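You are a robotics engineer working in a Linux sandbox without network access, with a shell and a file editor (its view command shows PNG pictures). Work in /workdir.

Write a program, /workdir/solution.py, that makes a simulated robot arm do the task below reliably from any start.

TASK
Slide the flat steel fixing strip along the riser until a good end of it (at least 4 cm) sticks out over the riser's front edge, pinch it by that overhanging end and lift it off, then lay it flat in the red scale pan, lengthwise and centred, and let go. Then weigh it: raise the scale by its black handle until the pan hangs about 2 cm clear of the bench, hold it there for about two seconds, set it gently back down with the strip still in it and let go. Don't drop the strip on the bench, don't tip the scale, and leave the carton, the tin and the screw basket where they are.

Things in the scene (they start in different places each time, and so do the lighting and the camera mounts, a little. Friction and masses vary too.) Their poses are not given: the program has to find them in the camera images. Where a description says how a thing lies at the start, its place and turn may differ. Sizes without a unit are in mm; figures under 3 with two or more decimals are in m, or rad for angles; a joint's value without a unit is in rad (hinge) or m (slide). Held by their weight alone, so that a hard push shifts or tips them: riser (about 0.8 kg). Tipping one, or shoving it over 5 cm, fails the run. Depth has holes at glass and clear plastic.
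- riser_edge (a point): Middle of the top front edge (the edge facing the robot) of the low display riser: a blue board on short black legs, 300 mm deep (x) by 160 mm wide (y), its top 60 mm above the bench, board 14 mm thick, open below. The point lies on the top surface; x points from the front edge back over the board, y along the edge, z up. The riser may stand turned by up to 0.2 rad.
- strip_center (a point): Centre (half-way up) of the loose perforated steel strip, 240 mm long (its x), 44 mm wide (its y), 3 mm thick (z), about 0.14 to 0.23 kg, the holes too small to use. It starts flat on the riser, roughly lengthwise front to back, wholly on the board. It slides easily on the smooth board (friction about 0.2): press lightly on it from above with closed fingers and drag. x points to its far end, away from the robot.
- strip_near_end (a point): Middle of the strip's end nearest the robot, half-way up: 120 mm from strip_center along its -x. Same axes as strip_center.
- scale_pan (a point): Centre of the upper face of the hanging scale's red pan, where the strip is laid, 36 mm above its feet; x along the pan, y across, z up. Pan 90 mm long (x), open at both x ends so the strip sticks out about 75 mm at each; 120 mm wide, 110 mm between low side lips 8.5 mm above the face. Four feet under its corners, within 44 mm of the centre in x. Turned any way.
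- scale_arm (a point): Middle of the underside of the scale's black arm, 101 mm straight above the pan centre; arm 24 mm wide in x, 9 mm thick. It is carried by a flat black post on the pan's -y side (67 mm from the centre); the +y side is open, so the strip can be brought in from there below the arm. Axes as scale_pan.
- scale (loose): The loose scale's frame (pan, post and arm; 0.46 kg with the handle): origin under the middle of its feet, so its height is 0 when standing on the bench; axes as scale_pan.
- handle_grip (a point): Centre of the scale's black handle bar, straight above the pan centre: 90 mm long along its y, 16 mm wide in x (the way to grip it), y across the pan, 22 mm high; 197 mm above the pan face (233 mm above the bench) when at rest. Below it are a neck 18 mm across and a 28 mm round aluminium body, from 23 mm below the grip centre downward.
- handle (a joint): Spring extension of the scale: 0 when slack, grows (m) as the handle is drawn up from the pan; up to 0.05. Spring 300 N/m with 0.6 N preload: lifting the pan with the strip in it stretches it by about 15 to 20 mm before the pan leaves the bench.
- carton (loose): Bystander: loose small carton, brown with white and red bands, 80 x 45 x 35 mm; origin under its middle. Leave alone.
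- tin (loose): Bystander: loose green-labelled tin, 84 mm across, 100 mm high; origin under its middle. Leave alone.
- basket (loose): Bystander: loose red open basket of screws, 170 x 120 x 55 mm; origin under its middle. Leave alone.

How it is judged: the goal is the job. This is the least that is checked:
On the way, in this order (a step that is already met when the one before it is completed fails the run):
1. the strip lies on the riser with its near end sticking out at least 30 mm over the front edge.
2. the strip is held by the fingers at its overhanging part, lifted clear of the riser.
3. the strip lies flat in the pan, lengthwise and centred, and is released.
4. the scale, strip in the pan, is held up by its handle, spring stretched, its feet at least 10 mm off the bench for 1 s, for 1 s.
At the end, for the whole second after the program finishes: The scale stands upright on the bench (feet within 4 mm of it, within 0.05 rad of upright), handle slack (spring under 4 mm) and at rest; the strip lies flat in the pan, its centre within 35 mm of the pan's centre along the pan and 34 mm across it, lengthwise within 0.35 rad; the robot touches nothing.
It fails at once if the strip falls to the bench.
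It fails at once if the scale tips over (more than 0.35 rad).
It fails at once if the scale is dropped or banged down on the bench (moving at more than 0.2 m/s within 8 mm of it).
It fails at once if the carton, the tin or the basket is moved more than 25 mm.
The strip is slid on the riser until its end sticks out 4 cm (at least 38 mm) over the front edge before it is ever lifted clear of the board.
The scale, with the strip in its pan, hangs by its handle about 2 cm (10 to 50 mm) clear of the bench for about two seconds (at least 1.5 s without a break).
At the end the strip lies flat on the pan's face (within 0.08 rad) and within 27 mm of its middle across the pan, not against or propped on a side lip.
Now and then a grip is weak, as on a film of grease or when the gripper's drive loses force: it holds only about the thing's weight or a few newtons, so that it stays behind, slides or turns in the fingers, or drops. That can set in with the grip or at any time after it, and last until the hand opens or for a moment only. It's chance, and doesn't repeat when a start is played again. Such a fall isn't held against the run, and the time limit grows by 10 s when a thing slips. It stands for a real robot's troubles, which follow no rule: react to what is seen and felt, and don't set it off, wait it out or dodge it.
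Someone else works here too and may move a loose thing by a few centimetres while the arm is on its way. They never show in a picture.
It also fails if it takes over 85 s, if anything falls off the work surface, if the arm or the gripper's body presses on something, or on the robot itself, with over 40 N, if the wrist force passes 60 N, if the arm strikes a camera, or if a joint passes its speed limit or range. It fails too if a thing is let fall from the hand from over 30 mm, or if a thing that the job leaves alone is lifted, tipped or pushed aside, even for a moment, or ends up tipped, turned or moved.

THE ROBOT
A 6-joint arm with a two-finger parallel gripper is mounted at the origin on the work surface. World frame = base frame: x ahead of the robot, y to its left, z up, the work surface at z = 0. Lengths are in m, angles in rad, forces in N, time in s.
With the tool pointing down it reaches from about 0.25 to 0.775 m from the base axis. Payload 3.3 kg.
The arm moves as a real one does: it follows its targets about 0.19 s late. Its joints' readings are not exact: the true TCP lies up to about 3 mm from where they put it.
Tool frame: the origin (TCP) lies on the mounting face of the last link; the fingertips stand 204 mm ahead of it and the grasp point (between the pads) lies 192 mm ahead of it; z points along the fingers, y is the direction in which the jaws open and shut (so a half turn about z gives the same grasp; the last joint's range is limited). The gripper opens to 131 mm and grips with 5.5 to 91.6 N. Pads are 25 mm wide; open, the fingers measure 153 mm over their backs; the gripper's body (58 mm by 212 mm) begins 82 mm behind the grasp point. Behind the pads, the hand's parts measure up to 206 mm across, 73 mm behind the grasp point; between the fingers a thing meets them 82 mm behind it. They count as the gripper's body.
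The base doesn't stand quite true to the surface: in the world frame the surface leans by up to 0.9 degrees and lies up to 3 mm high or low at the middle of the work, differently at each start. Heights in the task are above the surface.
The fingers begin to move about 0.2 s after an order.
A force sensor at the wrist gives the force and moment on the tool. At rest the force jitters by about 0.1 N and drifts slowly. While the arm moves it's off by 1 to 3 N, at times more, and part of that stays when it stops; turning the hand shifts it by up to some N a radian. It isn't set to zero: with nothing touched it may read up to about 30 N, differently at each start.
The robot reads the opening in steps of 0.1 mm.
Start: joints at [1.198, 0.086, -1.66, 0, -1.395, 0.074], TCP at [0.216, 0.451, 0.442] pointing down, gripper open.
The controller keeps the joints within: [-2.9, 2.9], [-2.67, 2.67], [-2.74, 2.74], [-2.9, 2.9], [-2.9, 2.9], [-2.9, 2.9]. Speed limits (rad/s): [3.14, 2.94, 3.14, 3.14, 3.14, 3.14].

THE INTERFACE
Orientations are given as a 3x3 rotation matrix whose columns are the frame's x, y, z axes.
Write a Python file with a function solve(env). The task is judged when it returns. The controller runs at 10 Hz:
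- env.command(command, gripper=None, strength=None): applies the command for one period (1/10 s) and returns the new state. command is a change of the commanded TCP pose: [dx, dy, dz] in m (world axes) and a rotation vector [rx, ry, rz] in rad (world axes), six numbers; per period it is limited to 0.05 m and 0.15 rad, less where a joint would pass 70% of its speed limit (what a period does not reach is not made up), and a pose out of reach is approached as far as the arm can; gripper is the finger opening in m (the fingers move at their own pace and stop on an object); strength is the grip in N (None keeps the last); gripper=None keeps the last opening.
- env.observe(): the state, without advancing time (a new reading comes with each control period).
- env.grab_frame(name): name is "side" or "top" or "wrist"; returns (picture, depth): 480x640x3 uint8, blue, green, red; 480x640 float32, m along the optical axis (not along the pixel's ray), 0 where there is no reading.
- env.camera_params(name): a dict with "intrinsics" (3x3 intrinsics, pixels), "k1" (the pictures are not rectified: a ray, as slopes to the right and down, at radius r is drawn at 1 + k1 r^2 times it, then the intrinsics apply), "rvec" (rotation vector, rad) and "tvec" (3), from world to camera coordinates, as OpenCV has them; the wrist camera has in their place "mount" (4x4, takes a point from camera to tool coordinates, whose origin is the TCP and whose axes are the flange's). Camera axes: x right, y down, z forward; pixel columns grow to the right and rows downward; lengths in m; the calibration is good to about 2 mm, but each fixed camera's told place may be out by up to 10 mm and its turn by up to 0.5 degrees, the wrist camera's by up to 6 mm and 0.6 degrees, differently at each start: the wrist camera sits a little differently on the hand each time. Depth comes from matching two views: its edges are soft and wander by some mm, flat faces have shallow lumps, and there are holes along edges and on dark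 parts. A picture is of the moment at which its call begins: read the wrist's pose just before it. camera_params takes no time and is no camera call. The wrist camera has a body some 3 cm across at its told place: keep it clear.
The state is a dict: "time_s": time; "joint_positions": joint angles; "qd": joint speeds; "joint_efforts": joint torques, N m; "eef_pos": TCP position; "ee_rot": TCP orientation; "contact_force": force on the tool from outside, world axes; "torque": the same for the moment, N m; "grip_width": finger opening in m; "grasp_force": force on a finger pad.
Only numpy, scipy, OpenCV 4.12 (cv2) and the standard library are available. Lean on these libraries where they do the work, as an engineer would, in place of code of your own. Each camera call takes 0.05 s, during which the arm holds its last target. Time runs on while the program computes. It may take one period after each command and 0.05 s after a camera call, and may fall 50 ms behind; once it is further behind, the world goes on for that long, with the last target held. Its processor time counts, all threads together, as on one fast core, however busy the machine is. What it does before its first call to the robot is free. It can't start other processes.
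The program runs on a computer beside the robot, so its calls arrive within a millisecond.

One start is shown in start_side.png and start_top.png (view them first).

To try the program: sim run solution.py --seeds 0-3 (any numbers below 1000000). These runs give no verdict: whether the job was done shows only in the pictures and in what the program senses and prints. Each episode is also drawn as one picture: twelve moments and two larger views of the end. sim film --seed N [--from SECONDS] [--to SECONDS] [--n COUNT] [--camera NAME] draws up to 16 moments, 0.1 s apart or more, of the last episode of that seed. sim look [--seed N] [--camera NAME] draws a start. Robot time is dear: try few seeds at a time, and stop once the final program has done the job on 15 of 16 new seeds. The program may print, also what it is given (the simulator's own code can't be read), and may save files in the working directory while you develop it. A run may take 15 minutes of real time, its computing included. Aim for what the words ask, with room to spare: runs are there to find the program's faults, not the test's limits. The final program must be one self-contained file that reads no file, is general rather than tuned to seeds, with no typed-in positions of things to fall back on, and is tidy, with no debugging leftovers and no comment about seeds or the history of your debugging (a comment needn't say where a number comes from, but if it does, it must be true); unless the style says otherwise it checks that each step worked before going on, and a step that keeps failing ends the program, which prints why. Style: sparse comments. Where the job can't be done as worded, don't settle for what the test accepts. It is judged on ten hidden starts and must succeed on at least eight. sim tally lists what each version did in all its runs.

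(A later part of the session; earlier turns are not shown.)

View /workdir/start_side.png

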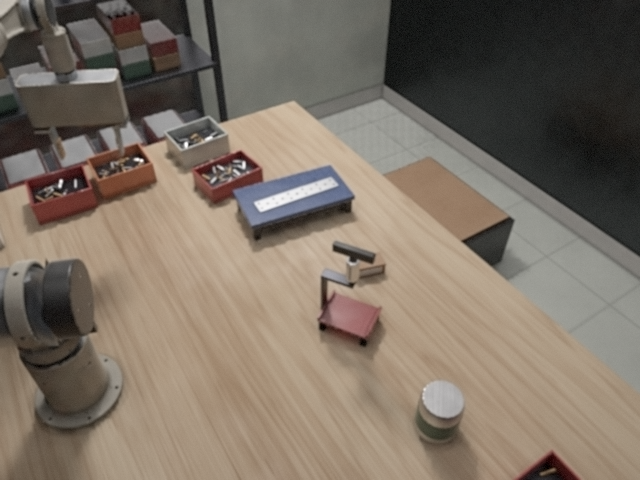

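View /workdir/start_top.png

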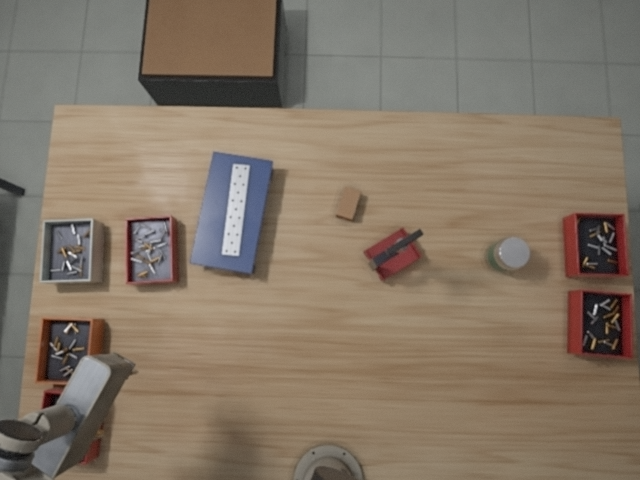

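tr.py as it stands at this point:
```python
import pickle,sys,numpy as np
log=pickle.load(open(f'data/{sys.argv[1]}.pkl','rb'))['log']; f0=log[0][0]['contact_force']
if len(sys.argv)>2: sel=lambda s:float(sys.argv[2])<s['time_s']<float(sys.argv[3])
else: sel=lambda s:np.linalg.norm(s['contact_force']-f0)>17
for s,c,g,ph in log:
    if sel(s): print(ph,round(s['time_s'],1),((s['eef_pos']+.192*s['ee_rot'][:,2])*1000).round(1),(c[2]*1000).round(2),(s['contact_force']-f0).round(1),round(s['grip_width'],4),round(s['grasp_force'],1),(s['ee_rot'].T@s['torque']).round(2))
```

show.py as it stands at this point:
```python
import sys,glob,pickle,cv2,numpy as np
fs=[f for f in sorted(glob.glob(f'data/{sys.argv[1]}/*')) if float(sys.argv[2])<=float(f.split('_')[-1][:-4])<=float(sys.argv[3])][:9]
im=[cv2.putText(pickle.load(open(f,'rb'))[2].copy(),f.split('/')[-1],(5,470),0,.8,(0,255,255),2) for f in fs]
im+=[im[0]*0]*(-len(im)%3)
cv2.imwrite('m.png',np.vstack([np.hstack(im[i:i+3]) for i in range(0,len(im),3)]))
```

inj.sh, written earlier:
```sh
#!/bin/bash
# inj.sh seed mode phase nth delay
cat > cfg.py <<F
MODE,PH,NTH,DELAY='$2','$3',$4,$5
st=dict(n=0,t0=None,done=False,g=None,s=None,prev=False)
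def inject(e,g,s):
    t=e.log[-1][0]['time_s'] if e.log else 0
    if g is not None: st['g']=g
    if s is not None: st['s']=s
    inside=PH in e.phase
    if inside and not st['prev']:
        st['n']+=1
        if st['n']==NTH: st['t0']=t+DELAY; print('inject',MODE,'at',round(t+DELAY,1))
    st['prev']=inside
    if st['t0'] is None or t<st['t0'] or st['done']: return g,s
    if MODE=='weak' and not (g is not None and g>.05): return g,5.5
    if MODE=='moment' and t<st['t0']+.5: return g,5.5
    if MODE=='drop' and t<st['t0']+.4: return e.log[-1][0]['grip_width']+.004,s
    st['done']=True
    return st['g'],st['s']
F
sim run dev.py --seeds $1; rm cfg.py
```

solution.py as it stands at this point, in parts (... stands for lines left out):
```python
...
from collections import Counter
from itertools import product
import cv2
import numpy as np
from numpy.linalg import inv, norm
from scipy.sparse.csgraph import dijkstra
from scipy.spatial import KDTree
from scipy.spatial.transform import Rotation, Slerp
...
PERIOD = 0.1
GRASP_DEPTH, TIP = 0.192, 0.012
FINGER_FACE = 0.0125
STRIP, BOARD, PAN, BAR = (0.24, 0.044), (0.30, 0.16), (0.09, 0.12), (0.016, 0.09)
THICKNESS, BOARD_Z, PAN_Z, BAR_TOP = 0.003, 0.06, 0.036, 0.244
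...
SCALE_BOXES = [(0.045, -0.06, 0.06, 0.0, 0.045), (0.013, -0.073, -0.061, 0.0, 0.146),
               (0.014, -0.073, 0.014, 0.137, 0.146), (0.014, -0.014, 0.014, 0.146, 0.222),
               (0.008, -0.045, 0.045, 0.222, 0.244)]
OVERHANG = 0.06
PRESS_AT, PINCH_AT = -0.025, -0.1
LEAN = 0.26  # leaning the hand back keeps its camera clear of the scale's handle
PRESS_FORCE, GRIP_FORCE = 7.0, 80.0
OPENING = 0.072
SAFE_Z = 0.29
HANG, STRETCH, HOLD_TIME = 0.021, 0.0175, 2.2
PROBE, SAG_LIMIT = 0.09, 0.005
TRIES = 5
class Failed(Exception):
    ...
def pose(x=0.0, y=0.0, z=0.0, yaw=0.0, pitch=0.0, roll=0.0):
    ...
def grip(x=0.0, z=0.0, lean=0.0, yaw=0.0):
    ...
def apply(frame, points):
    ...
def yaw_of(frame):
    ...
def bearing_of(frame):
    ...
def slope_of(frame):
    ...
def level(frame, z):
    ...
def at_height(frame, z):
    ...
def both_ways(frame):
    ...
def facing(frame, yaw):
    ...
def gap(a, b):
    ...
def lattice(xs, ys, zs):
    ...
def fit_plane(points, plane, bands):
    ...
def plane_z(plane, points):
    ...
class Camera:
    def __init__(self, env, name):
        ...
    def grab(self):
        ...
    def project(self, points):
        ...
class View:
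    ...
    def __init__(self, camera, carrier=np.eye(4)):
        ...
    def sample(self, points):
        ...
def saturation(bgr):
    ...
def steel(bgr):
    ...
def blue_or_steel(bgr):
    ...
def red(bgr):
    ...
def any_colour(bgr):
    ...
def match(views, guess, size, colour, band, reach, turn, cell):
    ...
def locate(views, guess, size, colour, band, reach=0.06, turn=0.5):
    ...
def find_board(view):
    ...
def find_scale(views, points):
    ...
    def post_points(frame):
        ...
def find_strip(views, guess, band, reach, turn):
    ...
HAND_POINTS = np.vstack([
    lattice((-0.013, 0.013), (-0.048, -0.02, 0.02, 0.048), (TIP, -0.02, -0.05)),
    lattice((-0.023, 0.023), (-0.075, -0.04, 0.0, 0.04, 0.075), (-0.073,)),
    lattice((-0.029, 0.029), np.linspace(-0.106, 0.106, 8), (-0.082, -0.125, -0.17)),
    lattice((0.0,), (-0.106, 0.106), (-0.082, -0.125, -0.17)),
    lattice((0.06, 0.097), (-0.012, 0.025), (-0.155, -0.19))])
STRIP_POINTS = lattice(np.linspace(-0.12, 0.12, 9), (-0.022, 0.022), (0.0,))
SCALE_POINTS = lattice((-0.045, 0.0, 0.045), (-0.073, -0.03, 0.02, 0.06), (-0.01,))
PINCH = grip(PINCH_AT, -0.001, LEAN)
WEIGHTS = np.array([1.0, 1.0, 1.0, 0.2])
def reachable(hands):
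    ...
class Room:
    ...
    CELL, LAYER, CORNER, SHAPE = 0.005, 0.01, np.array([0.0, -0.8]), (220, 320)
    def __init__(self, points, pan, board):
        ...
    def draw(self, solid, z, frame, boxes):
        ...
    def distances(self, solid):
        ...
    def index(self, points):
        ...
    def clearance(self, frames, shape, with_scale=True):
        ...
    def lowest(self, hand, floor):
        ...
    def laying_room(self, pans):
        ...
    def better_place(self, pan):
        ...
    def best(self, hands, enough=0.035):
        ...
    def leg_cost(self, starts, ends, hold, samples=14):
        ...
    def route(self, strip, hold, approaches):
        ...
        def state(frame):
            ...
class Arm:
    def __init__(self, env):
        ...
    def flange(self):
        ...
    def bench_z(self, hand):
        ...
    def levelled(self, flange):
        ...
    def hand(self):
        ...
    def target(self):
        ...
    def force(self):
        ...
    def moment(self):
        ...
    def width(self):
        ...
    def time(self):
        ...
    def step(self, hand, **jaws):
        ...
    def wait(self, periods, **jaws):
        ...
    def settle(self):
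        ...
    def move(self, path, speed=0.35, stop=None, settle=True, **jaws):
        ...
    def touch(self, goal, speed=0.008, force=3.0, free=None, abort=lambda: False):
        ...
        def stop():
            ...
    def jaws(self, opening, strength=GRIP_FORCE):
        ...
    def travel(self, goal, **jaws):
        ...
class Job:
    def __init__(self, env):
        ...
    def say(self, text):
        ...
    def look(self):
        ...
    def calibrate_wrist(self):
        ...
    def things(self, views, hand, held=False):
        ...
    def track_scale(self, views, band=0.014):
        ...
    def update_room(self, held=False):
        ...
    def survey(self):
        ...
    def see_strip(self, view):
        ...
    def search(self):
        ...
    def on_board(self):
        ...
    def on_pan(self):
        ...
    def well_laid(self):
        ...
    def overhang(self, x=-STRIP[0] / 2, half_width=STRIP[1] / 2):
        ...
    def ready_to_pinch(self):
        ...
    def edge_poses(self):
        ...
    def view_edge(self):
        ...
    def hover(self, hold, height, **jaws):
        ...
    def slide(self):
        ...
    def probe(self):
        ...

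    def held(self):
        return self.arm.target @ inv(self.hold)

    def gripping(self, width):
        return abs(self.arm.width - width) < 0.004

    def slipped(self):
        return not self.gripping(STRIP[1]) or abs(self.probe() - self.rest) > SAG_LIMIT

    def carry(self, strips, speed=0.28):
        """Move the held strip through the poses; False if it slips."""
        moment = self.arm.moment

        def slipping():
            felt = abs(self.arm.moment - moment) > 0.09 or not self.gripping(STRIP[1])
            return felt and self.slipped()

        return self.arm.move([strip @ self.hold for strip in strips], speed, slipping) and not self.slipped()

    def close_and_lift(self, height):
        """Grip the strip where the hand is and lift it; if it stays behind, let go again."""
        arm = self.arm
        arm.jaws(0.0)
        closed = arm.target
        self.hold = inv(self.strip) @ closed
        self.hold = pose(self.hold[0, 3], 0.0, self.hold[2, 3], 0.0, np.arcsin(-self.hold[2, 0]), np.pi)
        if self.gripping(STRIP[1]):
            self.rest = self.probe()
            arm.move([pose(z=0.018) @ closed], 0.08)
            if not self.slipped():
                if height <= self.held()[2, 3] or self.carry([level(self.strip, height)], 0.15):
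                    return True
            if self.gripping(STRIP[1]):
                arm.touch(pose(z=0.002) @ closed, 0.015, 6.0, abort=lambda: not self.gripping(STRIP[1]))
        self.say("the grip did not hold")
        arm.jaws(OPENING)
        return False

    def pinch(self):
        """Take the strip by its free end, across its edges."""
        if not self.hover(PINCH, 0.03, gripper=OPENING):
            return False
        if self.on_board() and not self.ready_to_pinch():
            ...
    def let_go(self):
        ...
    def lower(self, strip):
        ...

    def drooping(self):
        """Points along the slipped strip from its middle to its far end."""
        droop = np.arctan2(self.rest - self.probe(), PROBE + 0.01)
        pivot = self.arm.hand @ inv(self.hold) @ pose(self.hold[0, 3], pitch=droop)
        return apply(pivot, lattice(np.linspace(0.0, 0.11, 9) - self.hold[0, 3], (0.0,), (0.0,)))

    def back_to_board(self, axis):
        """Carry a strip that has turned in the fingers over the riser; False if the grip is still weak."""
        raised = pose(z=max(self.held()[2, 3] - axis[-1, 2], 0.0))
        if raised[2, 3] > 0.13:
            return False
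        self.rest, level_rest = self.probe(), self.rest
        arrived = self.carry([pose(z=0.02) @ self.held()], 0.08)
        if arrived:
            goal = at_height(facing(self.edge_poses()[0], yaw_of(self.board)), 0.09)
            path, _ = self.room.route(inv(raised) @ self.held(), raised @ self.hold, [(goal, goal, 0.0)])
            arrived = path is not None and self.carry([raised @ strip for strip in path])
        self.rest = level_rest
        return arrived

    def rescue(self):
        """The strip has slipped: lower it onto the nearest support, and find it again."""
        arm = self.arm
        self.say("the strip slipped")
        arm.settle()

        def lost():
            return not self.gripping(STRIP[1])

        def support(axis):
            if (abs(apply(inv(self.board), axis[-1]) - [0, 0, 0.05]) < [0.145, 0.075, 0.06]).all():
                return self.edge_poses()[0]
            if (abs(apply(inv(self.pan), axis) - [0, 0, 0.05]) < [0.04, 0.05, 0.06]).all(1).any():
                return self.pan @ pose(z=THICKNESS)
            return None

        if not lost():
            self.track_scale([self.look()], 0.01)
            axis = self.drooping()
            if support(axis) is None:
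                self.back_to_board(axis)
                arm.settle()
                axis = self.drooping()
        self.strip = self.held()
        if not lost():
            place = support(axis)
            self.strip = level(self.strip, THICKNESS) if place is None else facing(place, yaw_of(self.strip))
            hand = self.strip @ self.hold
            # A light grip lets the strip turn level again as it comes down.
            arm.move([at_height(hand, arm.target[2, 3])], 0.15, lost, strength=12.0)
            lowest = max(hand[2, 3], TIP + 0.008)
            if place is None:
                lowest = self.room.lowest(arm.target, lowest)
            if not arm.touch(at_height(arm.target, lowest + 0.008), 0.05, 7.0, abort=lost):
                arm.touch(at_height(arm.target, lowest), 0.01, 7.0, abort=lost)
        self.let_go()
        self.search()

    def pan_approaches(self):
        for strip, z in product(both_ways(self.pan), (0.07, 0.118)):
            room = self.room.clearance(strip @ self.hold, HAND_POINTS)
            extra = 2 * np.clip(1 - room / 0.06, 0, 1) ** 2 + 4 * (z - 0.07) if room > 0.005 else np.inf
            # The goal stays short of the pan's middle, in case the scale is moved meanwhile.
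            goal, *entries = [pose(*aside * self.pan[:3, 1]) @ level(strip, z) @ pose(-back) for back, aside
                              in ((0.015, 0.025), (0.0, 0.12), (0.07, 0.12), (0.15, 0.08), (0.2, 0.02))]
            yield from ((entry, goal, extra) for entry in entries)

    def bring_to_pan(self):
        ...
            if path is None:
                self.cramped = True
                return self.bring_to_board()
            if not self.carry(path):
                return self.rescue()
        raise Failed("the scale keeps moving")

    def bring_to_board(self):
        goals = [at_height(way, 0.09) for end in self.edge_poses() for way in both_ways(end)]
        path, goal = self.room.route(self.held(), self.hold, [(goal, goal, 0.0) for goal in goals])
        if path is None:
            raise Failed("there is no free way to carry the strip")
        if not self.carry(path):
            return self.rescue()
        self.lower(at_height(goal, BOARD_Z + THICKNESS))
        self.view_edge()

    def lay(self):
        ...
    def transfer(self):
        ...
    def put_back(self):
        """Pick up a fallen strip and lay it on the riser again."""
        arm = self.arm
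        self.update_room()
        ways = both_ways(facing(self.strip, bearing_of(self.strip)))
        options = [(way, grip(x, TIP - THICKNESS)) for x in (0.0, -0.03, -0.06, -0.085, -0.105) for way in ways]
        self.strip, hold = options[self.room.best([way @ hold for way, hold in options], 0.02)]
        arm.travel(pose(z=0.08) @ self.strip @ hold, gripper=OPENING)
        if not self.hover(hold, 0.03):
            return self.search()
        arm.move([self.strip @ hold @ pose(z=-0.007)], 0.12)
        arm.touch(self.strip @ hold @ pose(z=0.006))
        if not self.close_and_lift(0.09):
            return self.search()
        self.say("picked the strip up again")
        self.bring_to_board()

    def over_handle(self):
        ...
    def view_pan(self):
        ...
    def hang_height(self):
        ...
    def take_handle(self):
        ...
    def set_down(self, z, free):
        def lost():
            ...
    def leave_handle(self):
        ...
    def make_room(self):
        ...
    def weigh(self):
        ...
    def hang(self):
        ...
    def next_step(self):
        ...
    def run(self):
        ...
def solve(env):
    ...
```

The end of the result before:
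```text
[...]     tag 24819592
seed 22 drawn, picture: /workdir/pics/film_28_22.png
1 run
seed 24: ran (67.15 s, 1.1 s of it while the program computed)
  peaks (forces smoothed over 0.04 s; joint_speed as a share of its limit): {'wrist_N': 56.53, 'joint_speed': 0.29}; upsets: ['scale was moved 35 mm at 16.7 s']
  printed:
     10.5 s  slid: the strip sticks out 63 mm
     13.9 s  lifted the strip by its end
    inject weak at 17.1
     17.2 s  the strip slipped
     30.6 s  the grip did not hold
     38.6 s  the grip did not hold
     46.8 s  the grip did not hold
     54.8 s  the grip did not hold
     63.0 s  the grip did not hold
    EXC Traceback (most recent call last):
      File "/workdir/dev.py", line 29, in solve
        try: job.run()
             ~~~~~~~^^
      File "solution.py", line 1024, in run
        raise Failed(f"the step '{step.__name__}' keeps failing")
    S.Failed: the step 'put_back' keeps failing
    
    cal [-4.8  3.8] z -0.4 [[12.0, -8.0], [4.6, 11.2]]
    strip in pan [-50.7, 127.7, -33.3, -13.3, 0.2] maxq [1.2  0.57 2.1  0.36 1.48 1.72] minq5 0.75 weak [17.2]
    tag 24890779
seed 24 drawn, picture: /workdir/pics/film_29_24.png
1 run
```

```bash
cd /workdir; awk '$1>15 && $1<40' data/24890779.txt; python3 tr.py 24890779 | head -30;python3 tr.py 24890779 27.5 31; python3 show.py 24890779 17 33; cp m.png m1.png;  python3 show.py 24688412 16 27; cp m.png m2.png; awk '$1>15 && $1<27' data/24688412.txt;  awk '$1>24 && $1<34' data/24751085.txt
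```

View /workdir/m1.png

View /workdir/m2.png

```text
 15.8 probe -0.0001 
 16.2 probe -0.0003 
 16.2 carry True 
 16.2 track_scale True [559.6, -87.9, 36.0, -58.8, 0.0]
 16.6 probe -0.0002 
 17.2 probe -0.0286 
 17.2 carry False 
 17.7 track_scale True [521.8, -108.5, 36.0, -58.8, 0.0]
 17.7 probe -0.0738 
 17.7 probe -0.0734 
 18.6 probe -0.0995 
 18.6 carry False 
 18.6 back_to_board False 
 18.7 probe -0.0998 
 25.4 track_scale True [524.5, -109.2, 36.0, -57.2, 0.0]
 25.4 search None [568.2, -21.1, 2.8, -58.8, 0.6]
 25.4 rescue None 
 25.4 bring_to_pan None 
 25.4 track_scale True [528.8, -102.9, 36.0, -59.5, 0.0]
 27.9 see_strip True [565.9, -21.2, 2.4, -58.8, 0.1]
 31.4 close_and_lift False 
 33.4 track_scale True [524.5, -109.2, 36.0, -57.7, 0.0]
 33.4 search None [587.2, -10.0, 2.7, -64.0, 0.4]
 33.4 put_back None 
 33.4 track_scale True [528.3, -102.1, 36.0, -59.2, 0.0]
 36.0 see_strip True [584.9, -10.0, 2.4, -64.0, 0.3]
 39.5 close_and_lift False 
close_and_lift 30.2 [552.6   4.6  12.9] 0.0 [25.2  9.1 47.7] 0.0369 20.2 [ 3.11  0.57 -0.07]
close_and_lift 30.4 [554.6   4.7  14.3] 0.0 [ 9.2  4.8 22.4] 0.0123 10.9 [ 2.27 -0.1   0.01]
close_and_lift 30.4 [554.6   4.6  14.3] 0.0 [ 5.5  3.  25.5] 0.0016 12.8 [ 1.28 -0.1   0.04]
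close_and_lift 30.6 [554.6   4.6  14.3] 0.0 [ 4.9  2.8 26.1] 0.0004 13.0 [ 1.1  -0.1   0.02]
close_and_lift 30.6 [554.6   4.6  14.3] 0.0 [ 4.9  2.6 25.9] 0.0004 13.0 [ 1.12 -0.11  0.03]
close_and_lift 30.8 [554.6   4.6  14.3] 0.0 [ 4.9  2.7 25.8] 0.0004 13.0 [ 1.11 -0.11  0.03]
close_and_lift 30.9 [554.6   4.6  14.3] 0.0 [ 4.8  2.6 25.9] 0.0004 13.0 [ 1.11 -0.12  0.  ]
close_and_lift 30.9 [553.1   3.8  14.2] 0.0 [-9.6 -6.  36.5] 0.0148 18.5 [-2.27 -0.04  0.03]
close_and_lift 31.1 [553.    3.3  14.4] 0.0 [-10.8  -7.8  45.2] 0.037 22.7 [-2.2  -0.03  0.05]
close_and_lift 31.1 [553.1   2.9  14.5] 0.0 [-13.5  -9.3  53.7] 0.0603 27.0 [-1.99  0.03  0.09]
close_and_lift 31.2 [553.2   2.7  14.6] 0.0 [-12.3  -8.4  50.9] 0.0704 25.7 [-1.63  0.06  0.11]
close_and_lift 31.4 [553.2   2.7  14.5] 0.0 [-12.8  -8.9  51.7] 0.0716 26.0 [-1.61  0.03  0.11]
close_and_lift 31.4 [553.2   2.7  14.6] 0.0 [-13.   -8.8  51.5] 0.0717 26.1 [-1.62  0.04  0.1 ]
search 31.6 [553.2   2.7  14.6] 8.09 [-9.2 -7.6 41.5] 0.0719 21.1 [-1.27  0.21  0.11]
close_and_lift 38.2 [574.   17.2  13.6] 0.0 [10.  10.3 69.2] 0.0357 46.9 [ 1.78 -0.84 -0.14]
close_and_lift 38.4 [575.2  17.1  14.5] 0.0 [13.   3.2 13.1] 0.0122 3.9 [1.63 0.24 0.03]
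close_and_lift 38.5 [575.6  17.2  14.6] 0.0 [ 8.5  4.9 31.7] 0.0016 15.9 [ 2.03 -0.31  0.01]
close_and_lift 38.5 [575.5  17.2  14.5] 0.0 [ 7.9  3.7 32. ] 0.0004 16.0 [ 1.77 -0.15  0.02]
close_and_lift 38.6 [575.6  17.2  14.6] 0.0 [ 8.   3.6 32.1] 0.0004 16.0 [ 1.77 -0.15  0.03]
close_and_lift 38.8 [575.6  17.2  14.6] 0.0 [ 7.8  3.7 32. ] 0.0004 16.0 [ 1.76 -0.15  0.  ]
close_and_lift 38.9 [575.6  17.2  14.6] 0.0 [ 7.9  3.9 32. ] 0.0004 16.0 [ 1.78 -0.15  0.02]
close_and_lift 39.0 [573.4  16.1  14.6] 0.0 [-11.3  -5.8  41.6] 0.0147 20.9 [-2.62 -0.02  0.04]
close_and_lift 39.0 [573.5  15.8  14.6] 0.0 [-12.5  -7.   48.5] 0.037 24.2 [-2.44  0.05  0.05]
close_and_lift 39.1 [573.5  15.5  14.7] 0.0 [-13.5  -7.6  51.2] 0.0603 25.4 [-2.01  0.09  0.06]
close_and_lift 39.2 [573.6  15.5  14.7] 0.0 [-12.5  -7.4  48.9] 0.0704 24.2 [-1.69  0.08  0.05]
close_and_lift 39.4 [573.6  15.5  14.7] 0.0 [-12.2  -7.4  47.7] 0.0716 23.7 [-1.64  0.1   0.06]
close_and_lift 39.5 [573.6  15.4  14.7] 0.0 [-11.9  -7.4  47.4] 0.0717 23.5 [-1.58  0.09  0.05]
search 39.5 [573.6  15.4  14.8] 8.09 [-11.5  -7.6  40.9] 0.0719 20.4 [-1.7   0.2   0.07]
close_and_lift 46.4 [592.1  26.6  13.5] 0.0 [20.  15.2 34.4] 0.0376 10.0 [ 2.7  -0.98  0.01]
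close_and_lift 46.5 [593.9  26.7  14.8] 0.0 [ 5.   1.7 34.1] 0.0016 17.1 [ 0.95 -0.12  0.02]
put_back 27.6 [551.6   4.5  50.2] 0.0 [ 0.8  1.2 -1.2] 0.072 0.0 [ 0.01 -0.04  0.01]
put_back 27.7 [551.4   4.5  44. ] 0.0 [ 1.2  0.5 -1.3] 0.072 0.0 [ 0.02 -0.07  0.01]
put_back 27.8 [552.4   4.5  43.2] 0.0 [1.1 0.7 0.5] 0.072 0.0 [ 0.04 -0.06 -0.02]
put_back 27.9 [553.    4.4  43.2] 0.0 [0.6 0.5 0.4] 0.072 0.0 [ 0.03 -0.05  0.01]
put_back 28.1 [553.3   4.4  43. ] -8.04 [0.6 0.6 0.7] 0.072 0.0 [ 0.01 -0.06  0.01]
put_back 28.1 [553.5   4.4  39.9] -8.04 [ 1.2  0.5 -0. ] 0.072 0.0 [ 0.03 -0.05  0.  ]
put_back 28.2 [552.5   4.3  33. ] -8.05 [ 0.6  1.5 -0.6] 0.072 0.0 [ 0.   -0.03 -0.02]
put_back 28.4 [551.    4.6  25. ] 0.0 [1.5 0.9 0.3] 0.072 0.0 [ 0.01 -0.05 -0.01]
put_back 28.4 [549.7   4.7  19.9] 0.0 [ 0.5  0.9 -0.4] 0.072 0.0 [ 0.   -0.08  0.01]
put_back 28.6 [550.1   4.5  18.8] 0.0 [ 1.1  0.6 -0. ] 0.072 0.0 [ 0.   -0.05  0.01]
put_back 28.6 [550.6   4.4  18.8] 0.0 [ 1.2  0.8 -0.2] 0.072 0.0 [ 0.02 -0.04  0.02]
put_back 28.8 [550.8   4.3  18.8] -0.76 [ 0.9  0.6 -0.1] 0.072 0.0 [ 0.01 -0.06  0.  ]
put_back 28.9 [550.9   4.3  18.7] -0.76 [1.3 0.7 0.1] 0.072 0.0 [ 0.02 -0.05  0.  ]
put_back 28.9 [550.7   4.3  17.9] -0.76 [ 1.2  0.5 -0. ] 0.072 0.0 [ 0.02 -0.06  0.03]
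put_back 29.1 [550.6   4.3  17. ] -0.76 [1.1 0.9 0.2] 0.072 0.0 [ 0.03 -0.05  0.  ]
put_back 29.1 [550.5   4.3  16.1] -0.76 [ 1.1  0.7 -0.1] 0.072 0.0 [ 0.   -0.06  0.03]
put_back 29.2 [550.5   4.3  15.3] -0.76 [ 0.8  0.6 -0.2] 0.072 0.0 [-0.   -0.06  0.01]
put_back 29.4 [550.5   4.3  14.6] -0.76 [ 0.8  0.5 -0.1] 0.072 0.0 [ 0.02 -0.06  0.  ]
put_back 29.4 [550.5   4.3  13.8] -0.76 [ 1.4  0.4 -0.3] 0.072 0.0 [ 0.01 -0.04  0.01]
put_back 29.6 [550.5   4.3  13. ] -0.76 [ 1.3  0.9 -0.4] 0.072 0.0 [-0.01 -0.05  0.03]
put_back 29.6 [550.5   4.3  12.3] -0.76 [ 1.1  0.4 -0.4] 0.072 0.0 [ 0.02 -0.06  0.01]
put_back 29.8 [550.6   4.3  12. ] -0.76 [-1.7  0.7 12.2] 0.072 6.1 [-0.04 -0.46 -0.07]
put_back 29.9 [550.6   4.3  12. ] 2.32 [-3.4  0.5 12.7] 0.072 6.5 [-0.31 -0.65 -0.11]
close_and_lift 29.9 [550.6   4.3  12. ] 0.0 [-3.4  0.7 12.8] 0.072 6.5 [-0.29 -0.66 -0.11]
close_and_lift 30.1 [550.6   4.3  12. ] 0.0 [-3.2  0.7 12.8] 0.0719 6.5 [-0.31 -0.65 -0.1 ]
close_and_lift 30.1 [551.3   4.4  12. ] 0.0 [2.8 1.8 2. ] 0.0576 1.1 [ 0.51 -0.07  0.01]
close_and_lift 30.2 [552.6   4.6  12.9] 0.0 [25.2  9.1 47.7] 0.0369 20.2 [ 3.11  0.57 -0.07]
close_and_lift 30.4 [554.6   4.7  14.3] 0.0 [ 9.2  4.8 22.4] 0.0123 10.9 [ 2.27 -0.1   0.01]
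close_and_lift 30.4 [554.6   4.6  14.3] 0.0 [ 5.5  3.  25.5] 0.0016 12.8 [ 1.28 -0.1   0.04]
close_and_lift 30.6 [554.6   4.6  14.3] 0.0 [ 4.9  2.8 26.1] 0.0004 13.0 [ 1.1  -0.1   0.02]
close_and_lift 30.6 [554.6   4.6  14.3] 0.0 [ 4.9  2.6 25.9] 0.0004 13.0 [ 1.12 -0.11  0.03]
close_and_lift 30.8 [554.6   4.6  14.3] 0.0 [ 4.9  2.7 25.8] 0.0004 13.0 [ 1.11 -0.11  0.03]
close_and_lift 30.9 [554.6   4.6  14.3] 0.0 [ 4.8  2.6 25.9] 0.0004 13.0 [ 1.11 -0.12  0.  ]
close_and_lift 30.9 [553.1   3.8  14.2] 0.0 [-9.6 -6.  36.5] 0.0148 18.5 [-2.27 -0.04  0.03]
 15.5 probe -0.0259 
 15.5 carry False 
 18.9 track_scale True [480.6, -95.8, 36.0, 11.9, 0.0]
 18.9 search None [516.3, 134.9, 2.7, -15.0, 0.1]
 18.9 rescue None 
 18.9 bring_to_pan None 
 18.9 track_scale True [479.7, -86.8, 36.0, 13.4, 0.0]
 21.8 see_strip True [513.8, 133.5, 2.3, -15.0, 0.2]
 24.1 probe 0.003 
 24.9 probe 0.0012 
 25.9 probe 0.001 
 25.9 carry True 
 25.9 close_and_lift True 
 24.5 probe -0.0007 
 24.5 carry True 
 24.5 track_scale True [542.3, -153.8, 36.0, 7.6, 0.0]
 24.9 probe -0.0308 
 24.9 carry False 
 28.1 track_scale True [543.9, -151.6, 36.0, 6.1, 0.0]
 28.1 search None [523.4, -130.4, 39.0, 11.9, 0.2]
 28.1 rescue None 
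 28.1 lay None 
 28.1 bring_to_pan None 
 28.1 track_scale True [539.2, -145.1, 36.0, 8.4, 0.0]
 30.7 see_strip True [523.0, -128.4, 39.0, 11.9, 0.1]
 32.2 probe 0.0003 
 33.0 probe -0.0007 
 33.0 close_and_lift True 
 33.0 pinch True 
 33.0 track_scale True [542.9, -149.6, 36.0, 6.9, 0.0]
 33.9 probe -0.0008 
 33.9 carry True 
 33.9 track_scale True [542.8, -148.6, 36.0, 6.9, 0.0]
 33.9 probe -0.0008
```

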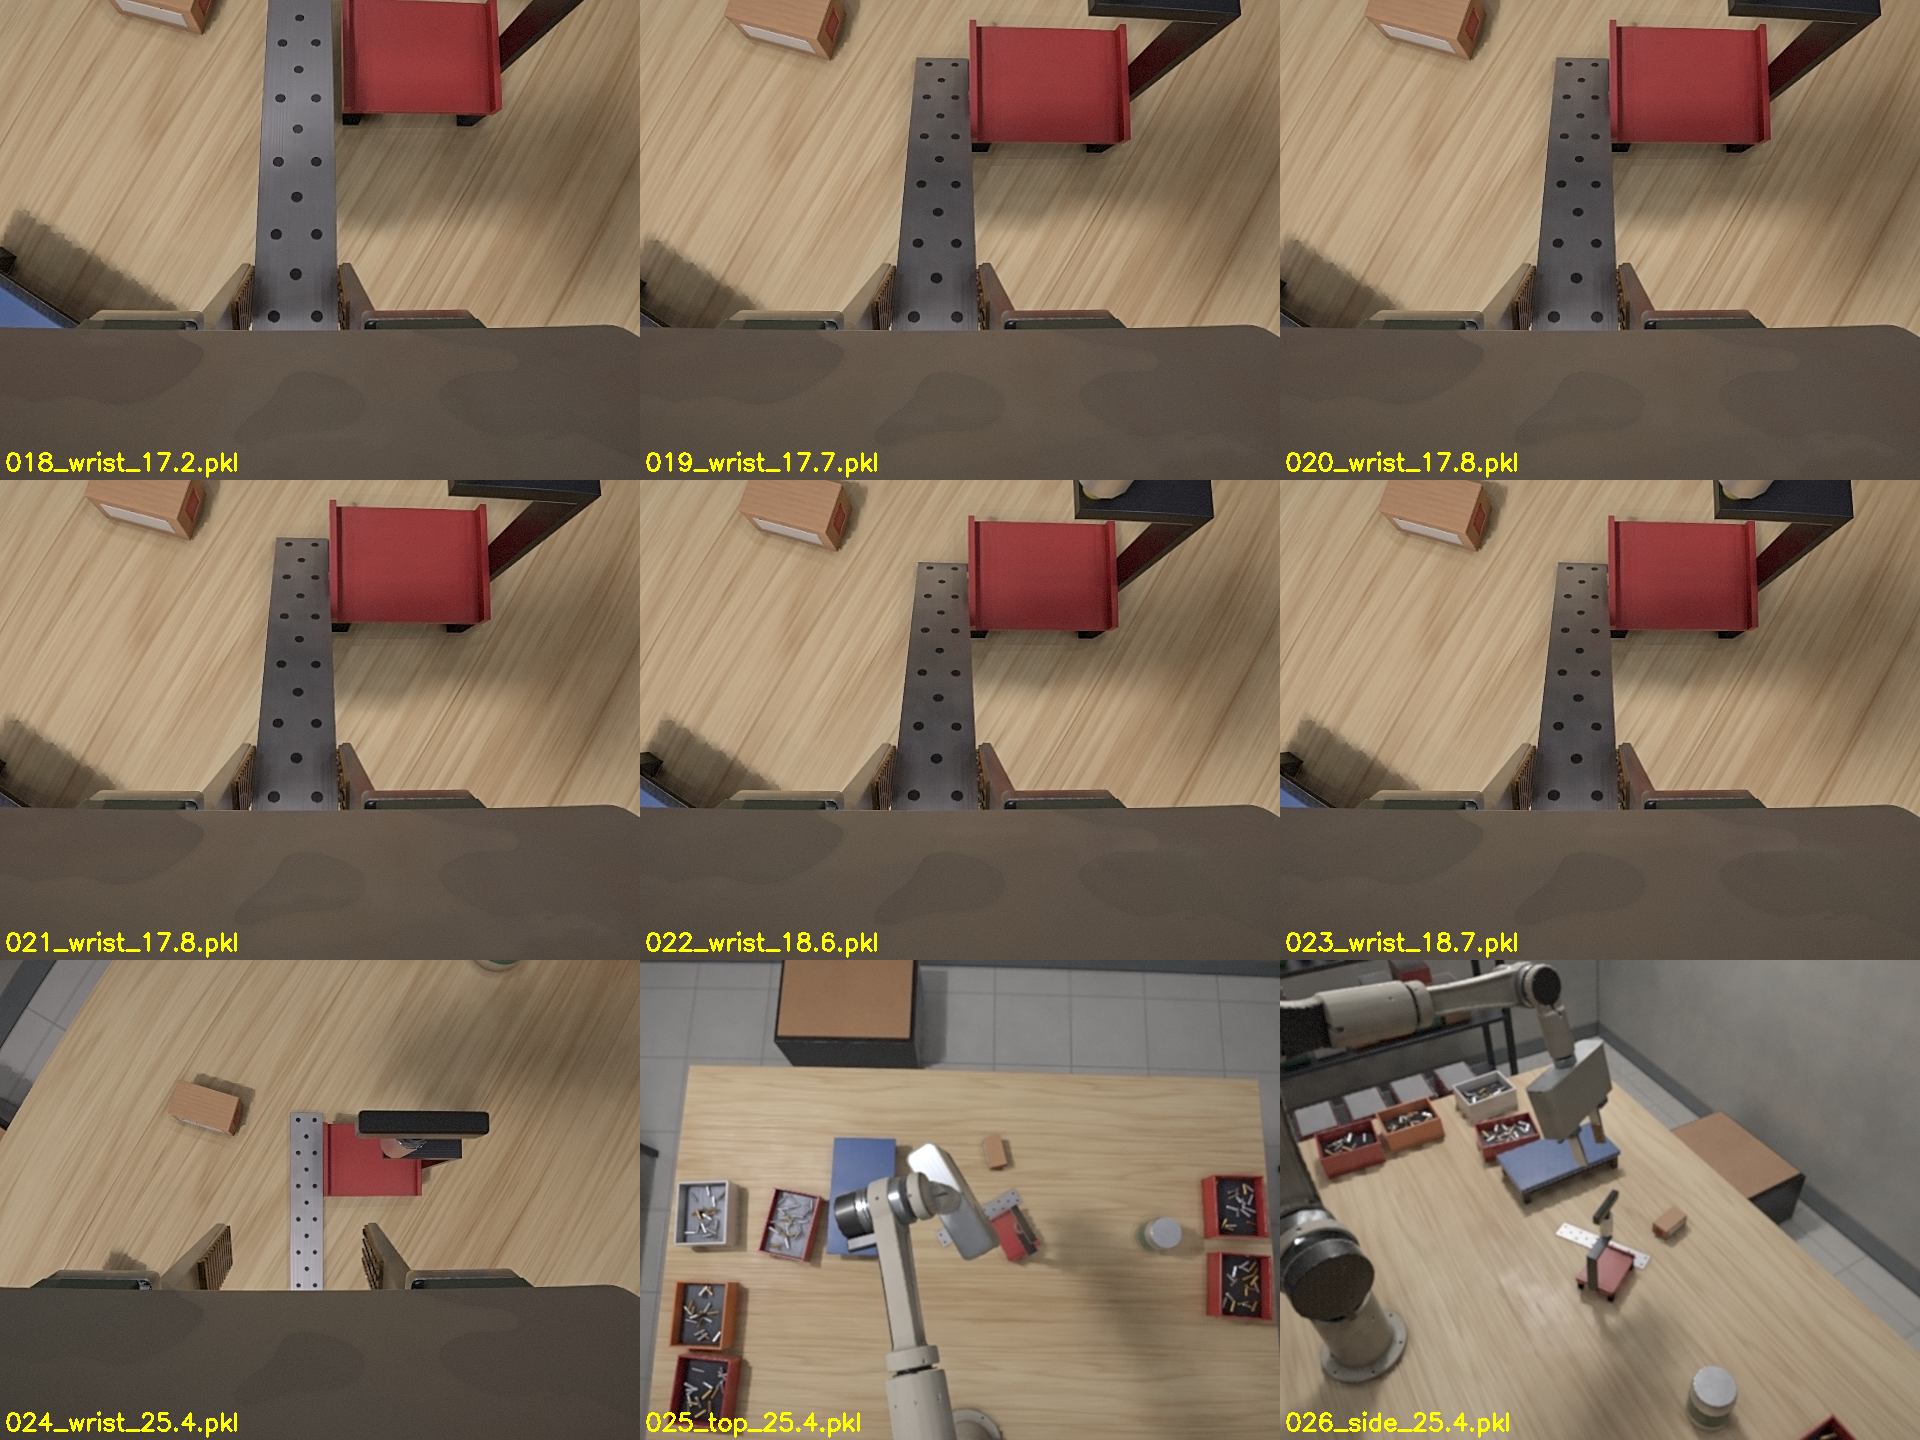

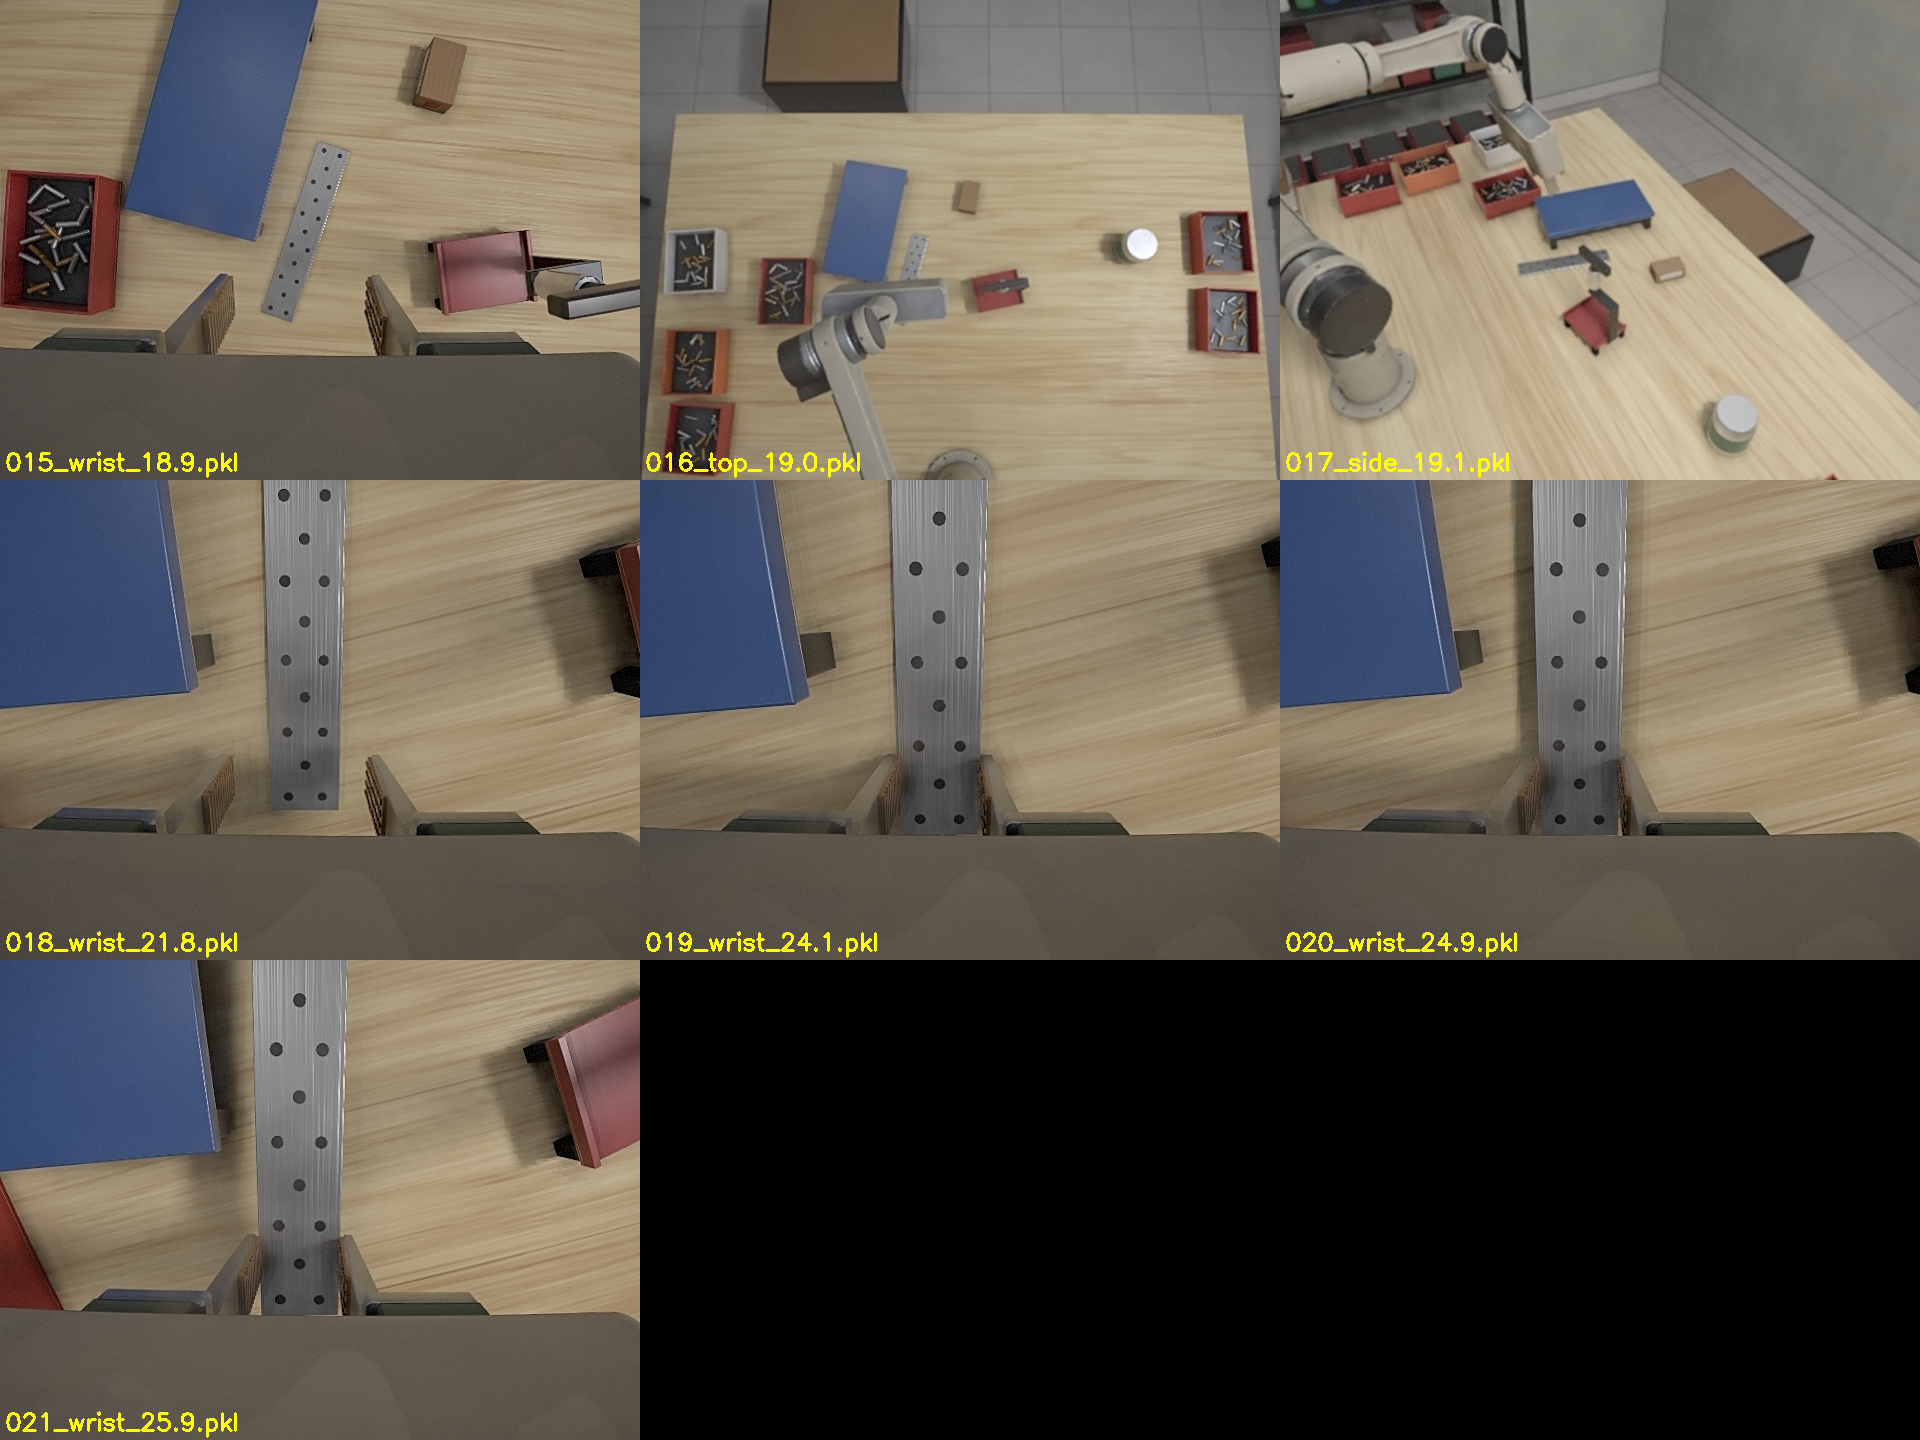

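```bash
cd /workdir; python3 - <<'E'
s=open('solution.py').read()
def rep(a,b):
    global s
    assert s.count(a)==1,a
    s=s.replace(a,b)
def between(a,b,new):
    global s
    i=s.index(a); j=s.index(b,i); s=s[:i]+new+s[j:]
rep('''        arm.move([self.strip @ hold @ pose(z=-0.007)], 0.12)
        arm.touch(self.strip @ hold @ pose(z=0.006))
        if not self.close_and_lift(0.09):
''','''        hand = (level(self.strip, THICKNESS) if self.strip[2, 3] < 0.006 else self.strip) @ hold
        hand[:3, :3] = pose(pitch=-arm.floor[0], roll=arm.floor[1])[:3, :3] @ hand[:3, :3]
        arm.move([hand @ pose(z=-0.006)], 0.12, gripper=0.062)
        arm.touch(hand @ pose(z=0.006), 0.006, 2.5)
        # Fingers that shut fast ride up over the thin edge.
        for opening in np.arange(0.052, 0.037, -0.002):
            arm.wait(1, gripper=opening, strength=15.0)
        arm.wait(3)
        if not self.close_and_lift(0.09):
''')
rep('''        self.say("the grip did not hold")
        arm.jaws(OPENING)''','''            else:
                arm.move([pose(z=0.005) @ closed])
        self.say("the grip did not hold")
        arm.jaws(OPENING)''')
between("    def close_and_lift","    def pinch",'''    def close_and_lift(self, height):
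        """Grip the strip where the hand is and lift it; if it stays behind, let go again."""
        arm = self.arm
        arm.jaws(0.0)
        closed = arm.target
        hold = inv(self.strip) @ closed
        self.hold = grip(hold[0, 3], hold[2, 3], np.arcsin(hold[2, 0]))
        self.rest = self.probe()
        arm.move([pose(z=0.018) @ closed], 0.08)
        if not self.slipped() and (height <= self.held()[2, 3] or self.carry([level(self.strip, height)], 0.15)):
            return True
        self.say("the grip did not hold")
        if not self.lost():
            arm.move([pose(z=0.018) @ closed], 0.1, self.lost)
            arm.touch(pose(z=0.003) @ closed, 0.015, 6.0, abort=self.lost)
        arm.jaws(OPENING)
        return False

''')
rep('''    def slipped(self):
        return not self.gripping(STRIP[1]) or''','''    def lost(self):
        return not self.gripping(STRIP[1])

    def slipped(self):
        return self.lost() or''')
rep("> 0.09 or not self.gripping(STRIP[1])","> 0.09 or self.lost()")
between("    def rescue","    def pan_approaches",'''    def support(self, axis):
        """The place to lay a drooping strip if it is over the riser or the pan."""
        if (abs(apply(inv(self.board), axis[-1]) - [0, 0, 0.05]) < [0.145, 0.075, 0.06]).all():
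            return self.edge_poses()[0]
        if (abs(apply(inv(self.pan), axis) - [0, 0, 0.05]) < [0.04, 0.05, 0.06]).all(1).any():
            return self.pan @ pose(z=THICKNESS)
        return None

    def lower_drooping(self):
        arm, axis = self.arm, self.drooping()
        place = self.support(axis)
        if place is None:
            # The far end stays where it is while the strip comes level.
            here = level(self.held(), THICKNESS)
            back = here @ pose(apply(inv(here), axis[-1])[0] - 0.11)
            free = self.room.clearance(at_height(back @ self.hold, arm.target[2, 3]), HAND_POINTS) > 0.015
            self.strip = back if free else here
        else:
            self.strip = facing(place, yaw_of(self.held()))
        hand = self.strip @ self.hold
        # A light grip lets the strip turn in the fingers as it comes down.
        arm.move([at_height(hand, arm.target[2, 3])], 0.15, self.lost, strength=12.0)
        z = max(hand[2, 3], TIP + 0.008)
        z = self.room.lowest(arm.target, z) if place is None else z
        if not arm.touch(at_height(arm.target, z + 0.008), 0.06, 7.0, abort=self.lost):
            arm.touch(at_height(arm.target, z), 0.012, 7.0, abort=self.lost)

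    def rescue(self):
        """The strip has slipped: put it down on the best support, and find it again."""
        self.say("the strip slipped")
        self.arm.settle()
        if not self.lost():
            self.track_scale([self.look()], 0.01)
            axis = self.drooping()
            if self.support(axis) is None:
                self.back_to_board(axis)
        self.strip = self.held()
        if not self.lost():
            self.lower_drooping()
        self.let_go()
        self.search()

''')
between("    def back_to_board","    def support",'''    def back_to_board(self, axis):
        """Carry a strip that has turned in the fingers over the riser, if the grip is firm again."""
        raised = pose(z=max(self.held()[2, 3] - axis[-1, 2], 0.0))
        if raised[2, 3] > 0.13:
            return
        self.rest, level_rest = self.probe(), self.rest
        if self.carry([pose(z=0.02) @ self.held()], 0.08):
            goal = at_height(self.edge_poses()[0], 0.09)
            goals = [(way, way, 0.0) for way in both_ways(goal)[:1 if self.hold[0, 3] < -0.05 else 2]]
            path, _ = self.room.route(inv(raised) @ self.held(), raised @ self.hold, goals)
            if path is not None and not self.carry([raised @ strip for strip in path]):
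                self.arm.settle()
        self.rest = level_rest

''')
rep('''            goal = at_height(self.edge_poses()[0], 0.09)
            goals = [(way, way, 0.0) for way in both_ways(goal)[:1 if self.hold[0, 3] < -0.05 else 2]]
            path, _ = self.room.route(inv(raised) @ self.held(), raised @ self.hold, goals)
''','''            path = self.route_to_board(raised)
''')
between("    def bring_to_board","    def lay(",'''    def route_to_board(self, raised=np.eye(4)):
        goals = [at_height(way, 0.09) for end in self.edge_poses() for way in both_ways(end)]
        return self.room.route(inv(raised) @ self.held(), raised @ self.hold, [(goal, goal, 0.0) for goal in goals])[0]

    def bring_to_board(self):
        path = self.route_to_board()
        if path is None:
            raise Failed("there is no free way to carry the strip")
        if not self.carry(path):
            return self.rescue()
        self.lower(at_height(path[-1], BOARD_Z + THICKNESS))
        self.view_edge()

''')
rep('''            return self.edge_poses()[0]
        if (abs''','''            return min(self.edge_poses(), key=lambda end: norm(end[:2, 3] - axis[0, :2]))
        if (abs''')
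open('solution.py','w').write(s)
E
python3 -c "
import solution as S,numpy as np
h=S.grip(-.1,.002,.26); print(np.arcsin(h[2,0]))"
./inj.sh 24 weak carry 2 0.9; ./inj.sh 26 drop carry 1 0.6; ./inj.sh 27 drop carry 2 1.1; ./inj.sh 30 weak hang 1 0.3
```

```text
0.26
seed 24: ran (67.51 s, 0.91 s of it while the program computed)
  peaks (forces smoothed over 0.04 s; joint_speed as a share of its limit): {'wrist_N': 25.73, 'joint_speed': 0.48}; upsets: ['scale was moved 35 mm at 16.3 s']
  printed:
     10.3 s  slid: the strip sticks out 64 mm
     13.7 s  lifted the strip by its end
    inject weak at 16.8
     16.9 s  the strip slipped
     33.0 s  picked the strip up again
     43.2 s  lifted the strip by its end
     54.8 s  laid the strip in the pan
     60.8 s  held the scale 22 mm above the bench
     66.1 s  done
    cal [-4.9  3.8] z -0.4 [[12.0, -10.0], [5.0, 10.0]]
    strip in pan [-1.9, 3.0, 2.8, -0.8, 0.3] maxq [1.2  0.57 2.2  0.36 1.49 1.9 ] minq5 0.74 weak [16.9, 37.7]
    tag 25027969
seed 24 drawn, picture: /workdir/pics/film_30_24.png
1 run
seed 26: ran (47.33 s, 1.07 s of it while the program computed)
  peaks (forces smoothed over 0.04 s; joint_speed as a share of its limit): {'wrist_N': 12.66, 'joint_speed': 0.64}
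  printed:
     11.3 s  slid: the strip sticks out 66 mm
     14.8 s  lifted the strip by its end
    inject drop at 15.4
     15.8 s  the strip slipped
     24.1 s  lifted the strip by its end
     34.6 s  laid the strip in the pan
     40.6 s  held the scale 20 mm above the bench
     45.9 s  done
    cal [4.7 0.4] z -4.2 [[9.2, -2.3], [0.7, 4.1]]
    strip in pan [-0.0, 1.0, 2.9, 1.5, 0.4] maxq [1.2  0.66 2.53 0.32 1.51 1.96] minq5 0.69 weak []
    tag 25085560
seed 26 drawn, picture: /workdir/pics/film_31_26.png
1 run
seed 27: ran (49.11 s, 0.86 s of it while the program computed)
  peaks (forces smoothed over 0.04 s; joint_speed as a share of its limit): {'wrist_N': 12.83, 'joint_speed': 0.69}; upsets: ['scale was moved 32 mm at 3.6 s']
  printed:
     10.7 s  slid: the strip sticks out 57 mm
     14.1 s  lifted the strip by its end
    inject drop at 20.8
     21.1 s  the strip slipped
     29.8 s  lifted the strip by its end
     36.5 s  laid the strip in the pan
     42.4 s  held the scale 21 mm above the bench
     47.7 s  done
    cal [ 0.1 -4.5] z 1.2 [[1.2, 2.9], [4.2, 2.8]]
    strip in pan [0.7, -2.6, 2.9, -5.8, 0.5] maxq [1.2  0.51 2.55 0.31 1.49 2.32] minq5 0.59 weak []
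    tag 25149587
seed 27 drawn, picture: /workdir/pics/film_32_27.png
1 run
seed 30: ran (37.56 s, 0.41 s of it while the program computed)
  peaks (forces smoothed over 0.04 s; joint_speed as a share of its limit): {'wrist_N': 12.67, 'joint_speed': 0.46}
  printed:
     10.7 s  slid: the strip sticks out 64 mm
     14.1 s  lifted the strip by its end
     24.9 s  laid the strip in the pan
    inject weak at 27.6
     30.9 s  held the scale 21 mm above the bench
     36.2 s  done
    cal [ 3.3 -0.7] z 0.3 [[8.8, 5.3], [4.6, 10.2]]
    strip in pan [-2.0, 2.0, 2.8, 0.3, 0.4] maxq [1.2  0.4  2.41 0.34 1.54 1.46] minq5 0.69 weak [27.7]
    tag 25198993
seed 30 drawn, picture: /workdir/pics/film_33_30.png
1 run
```

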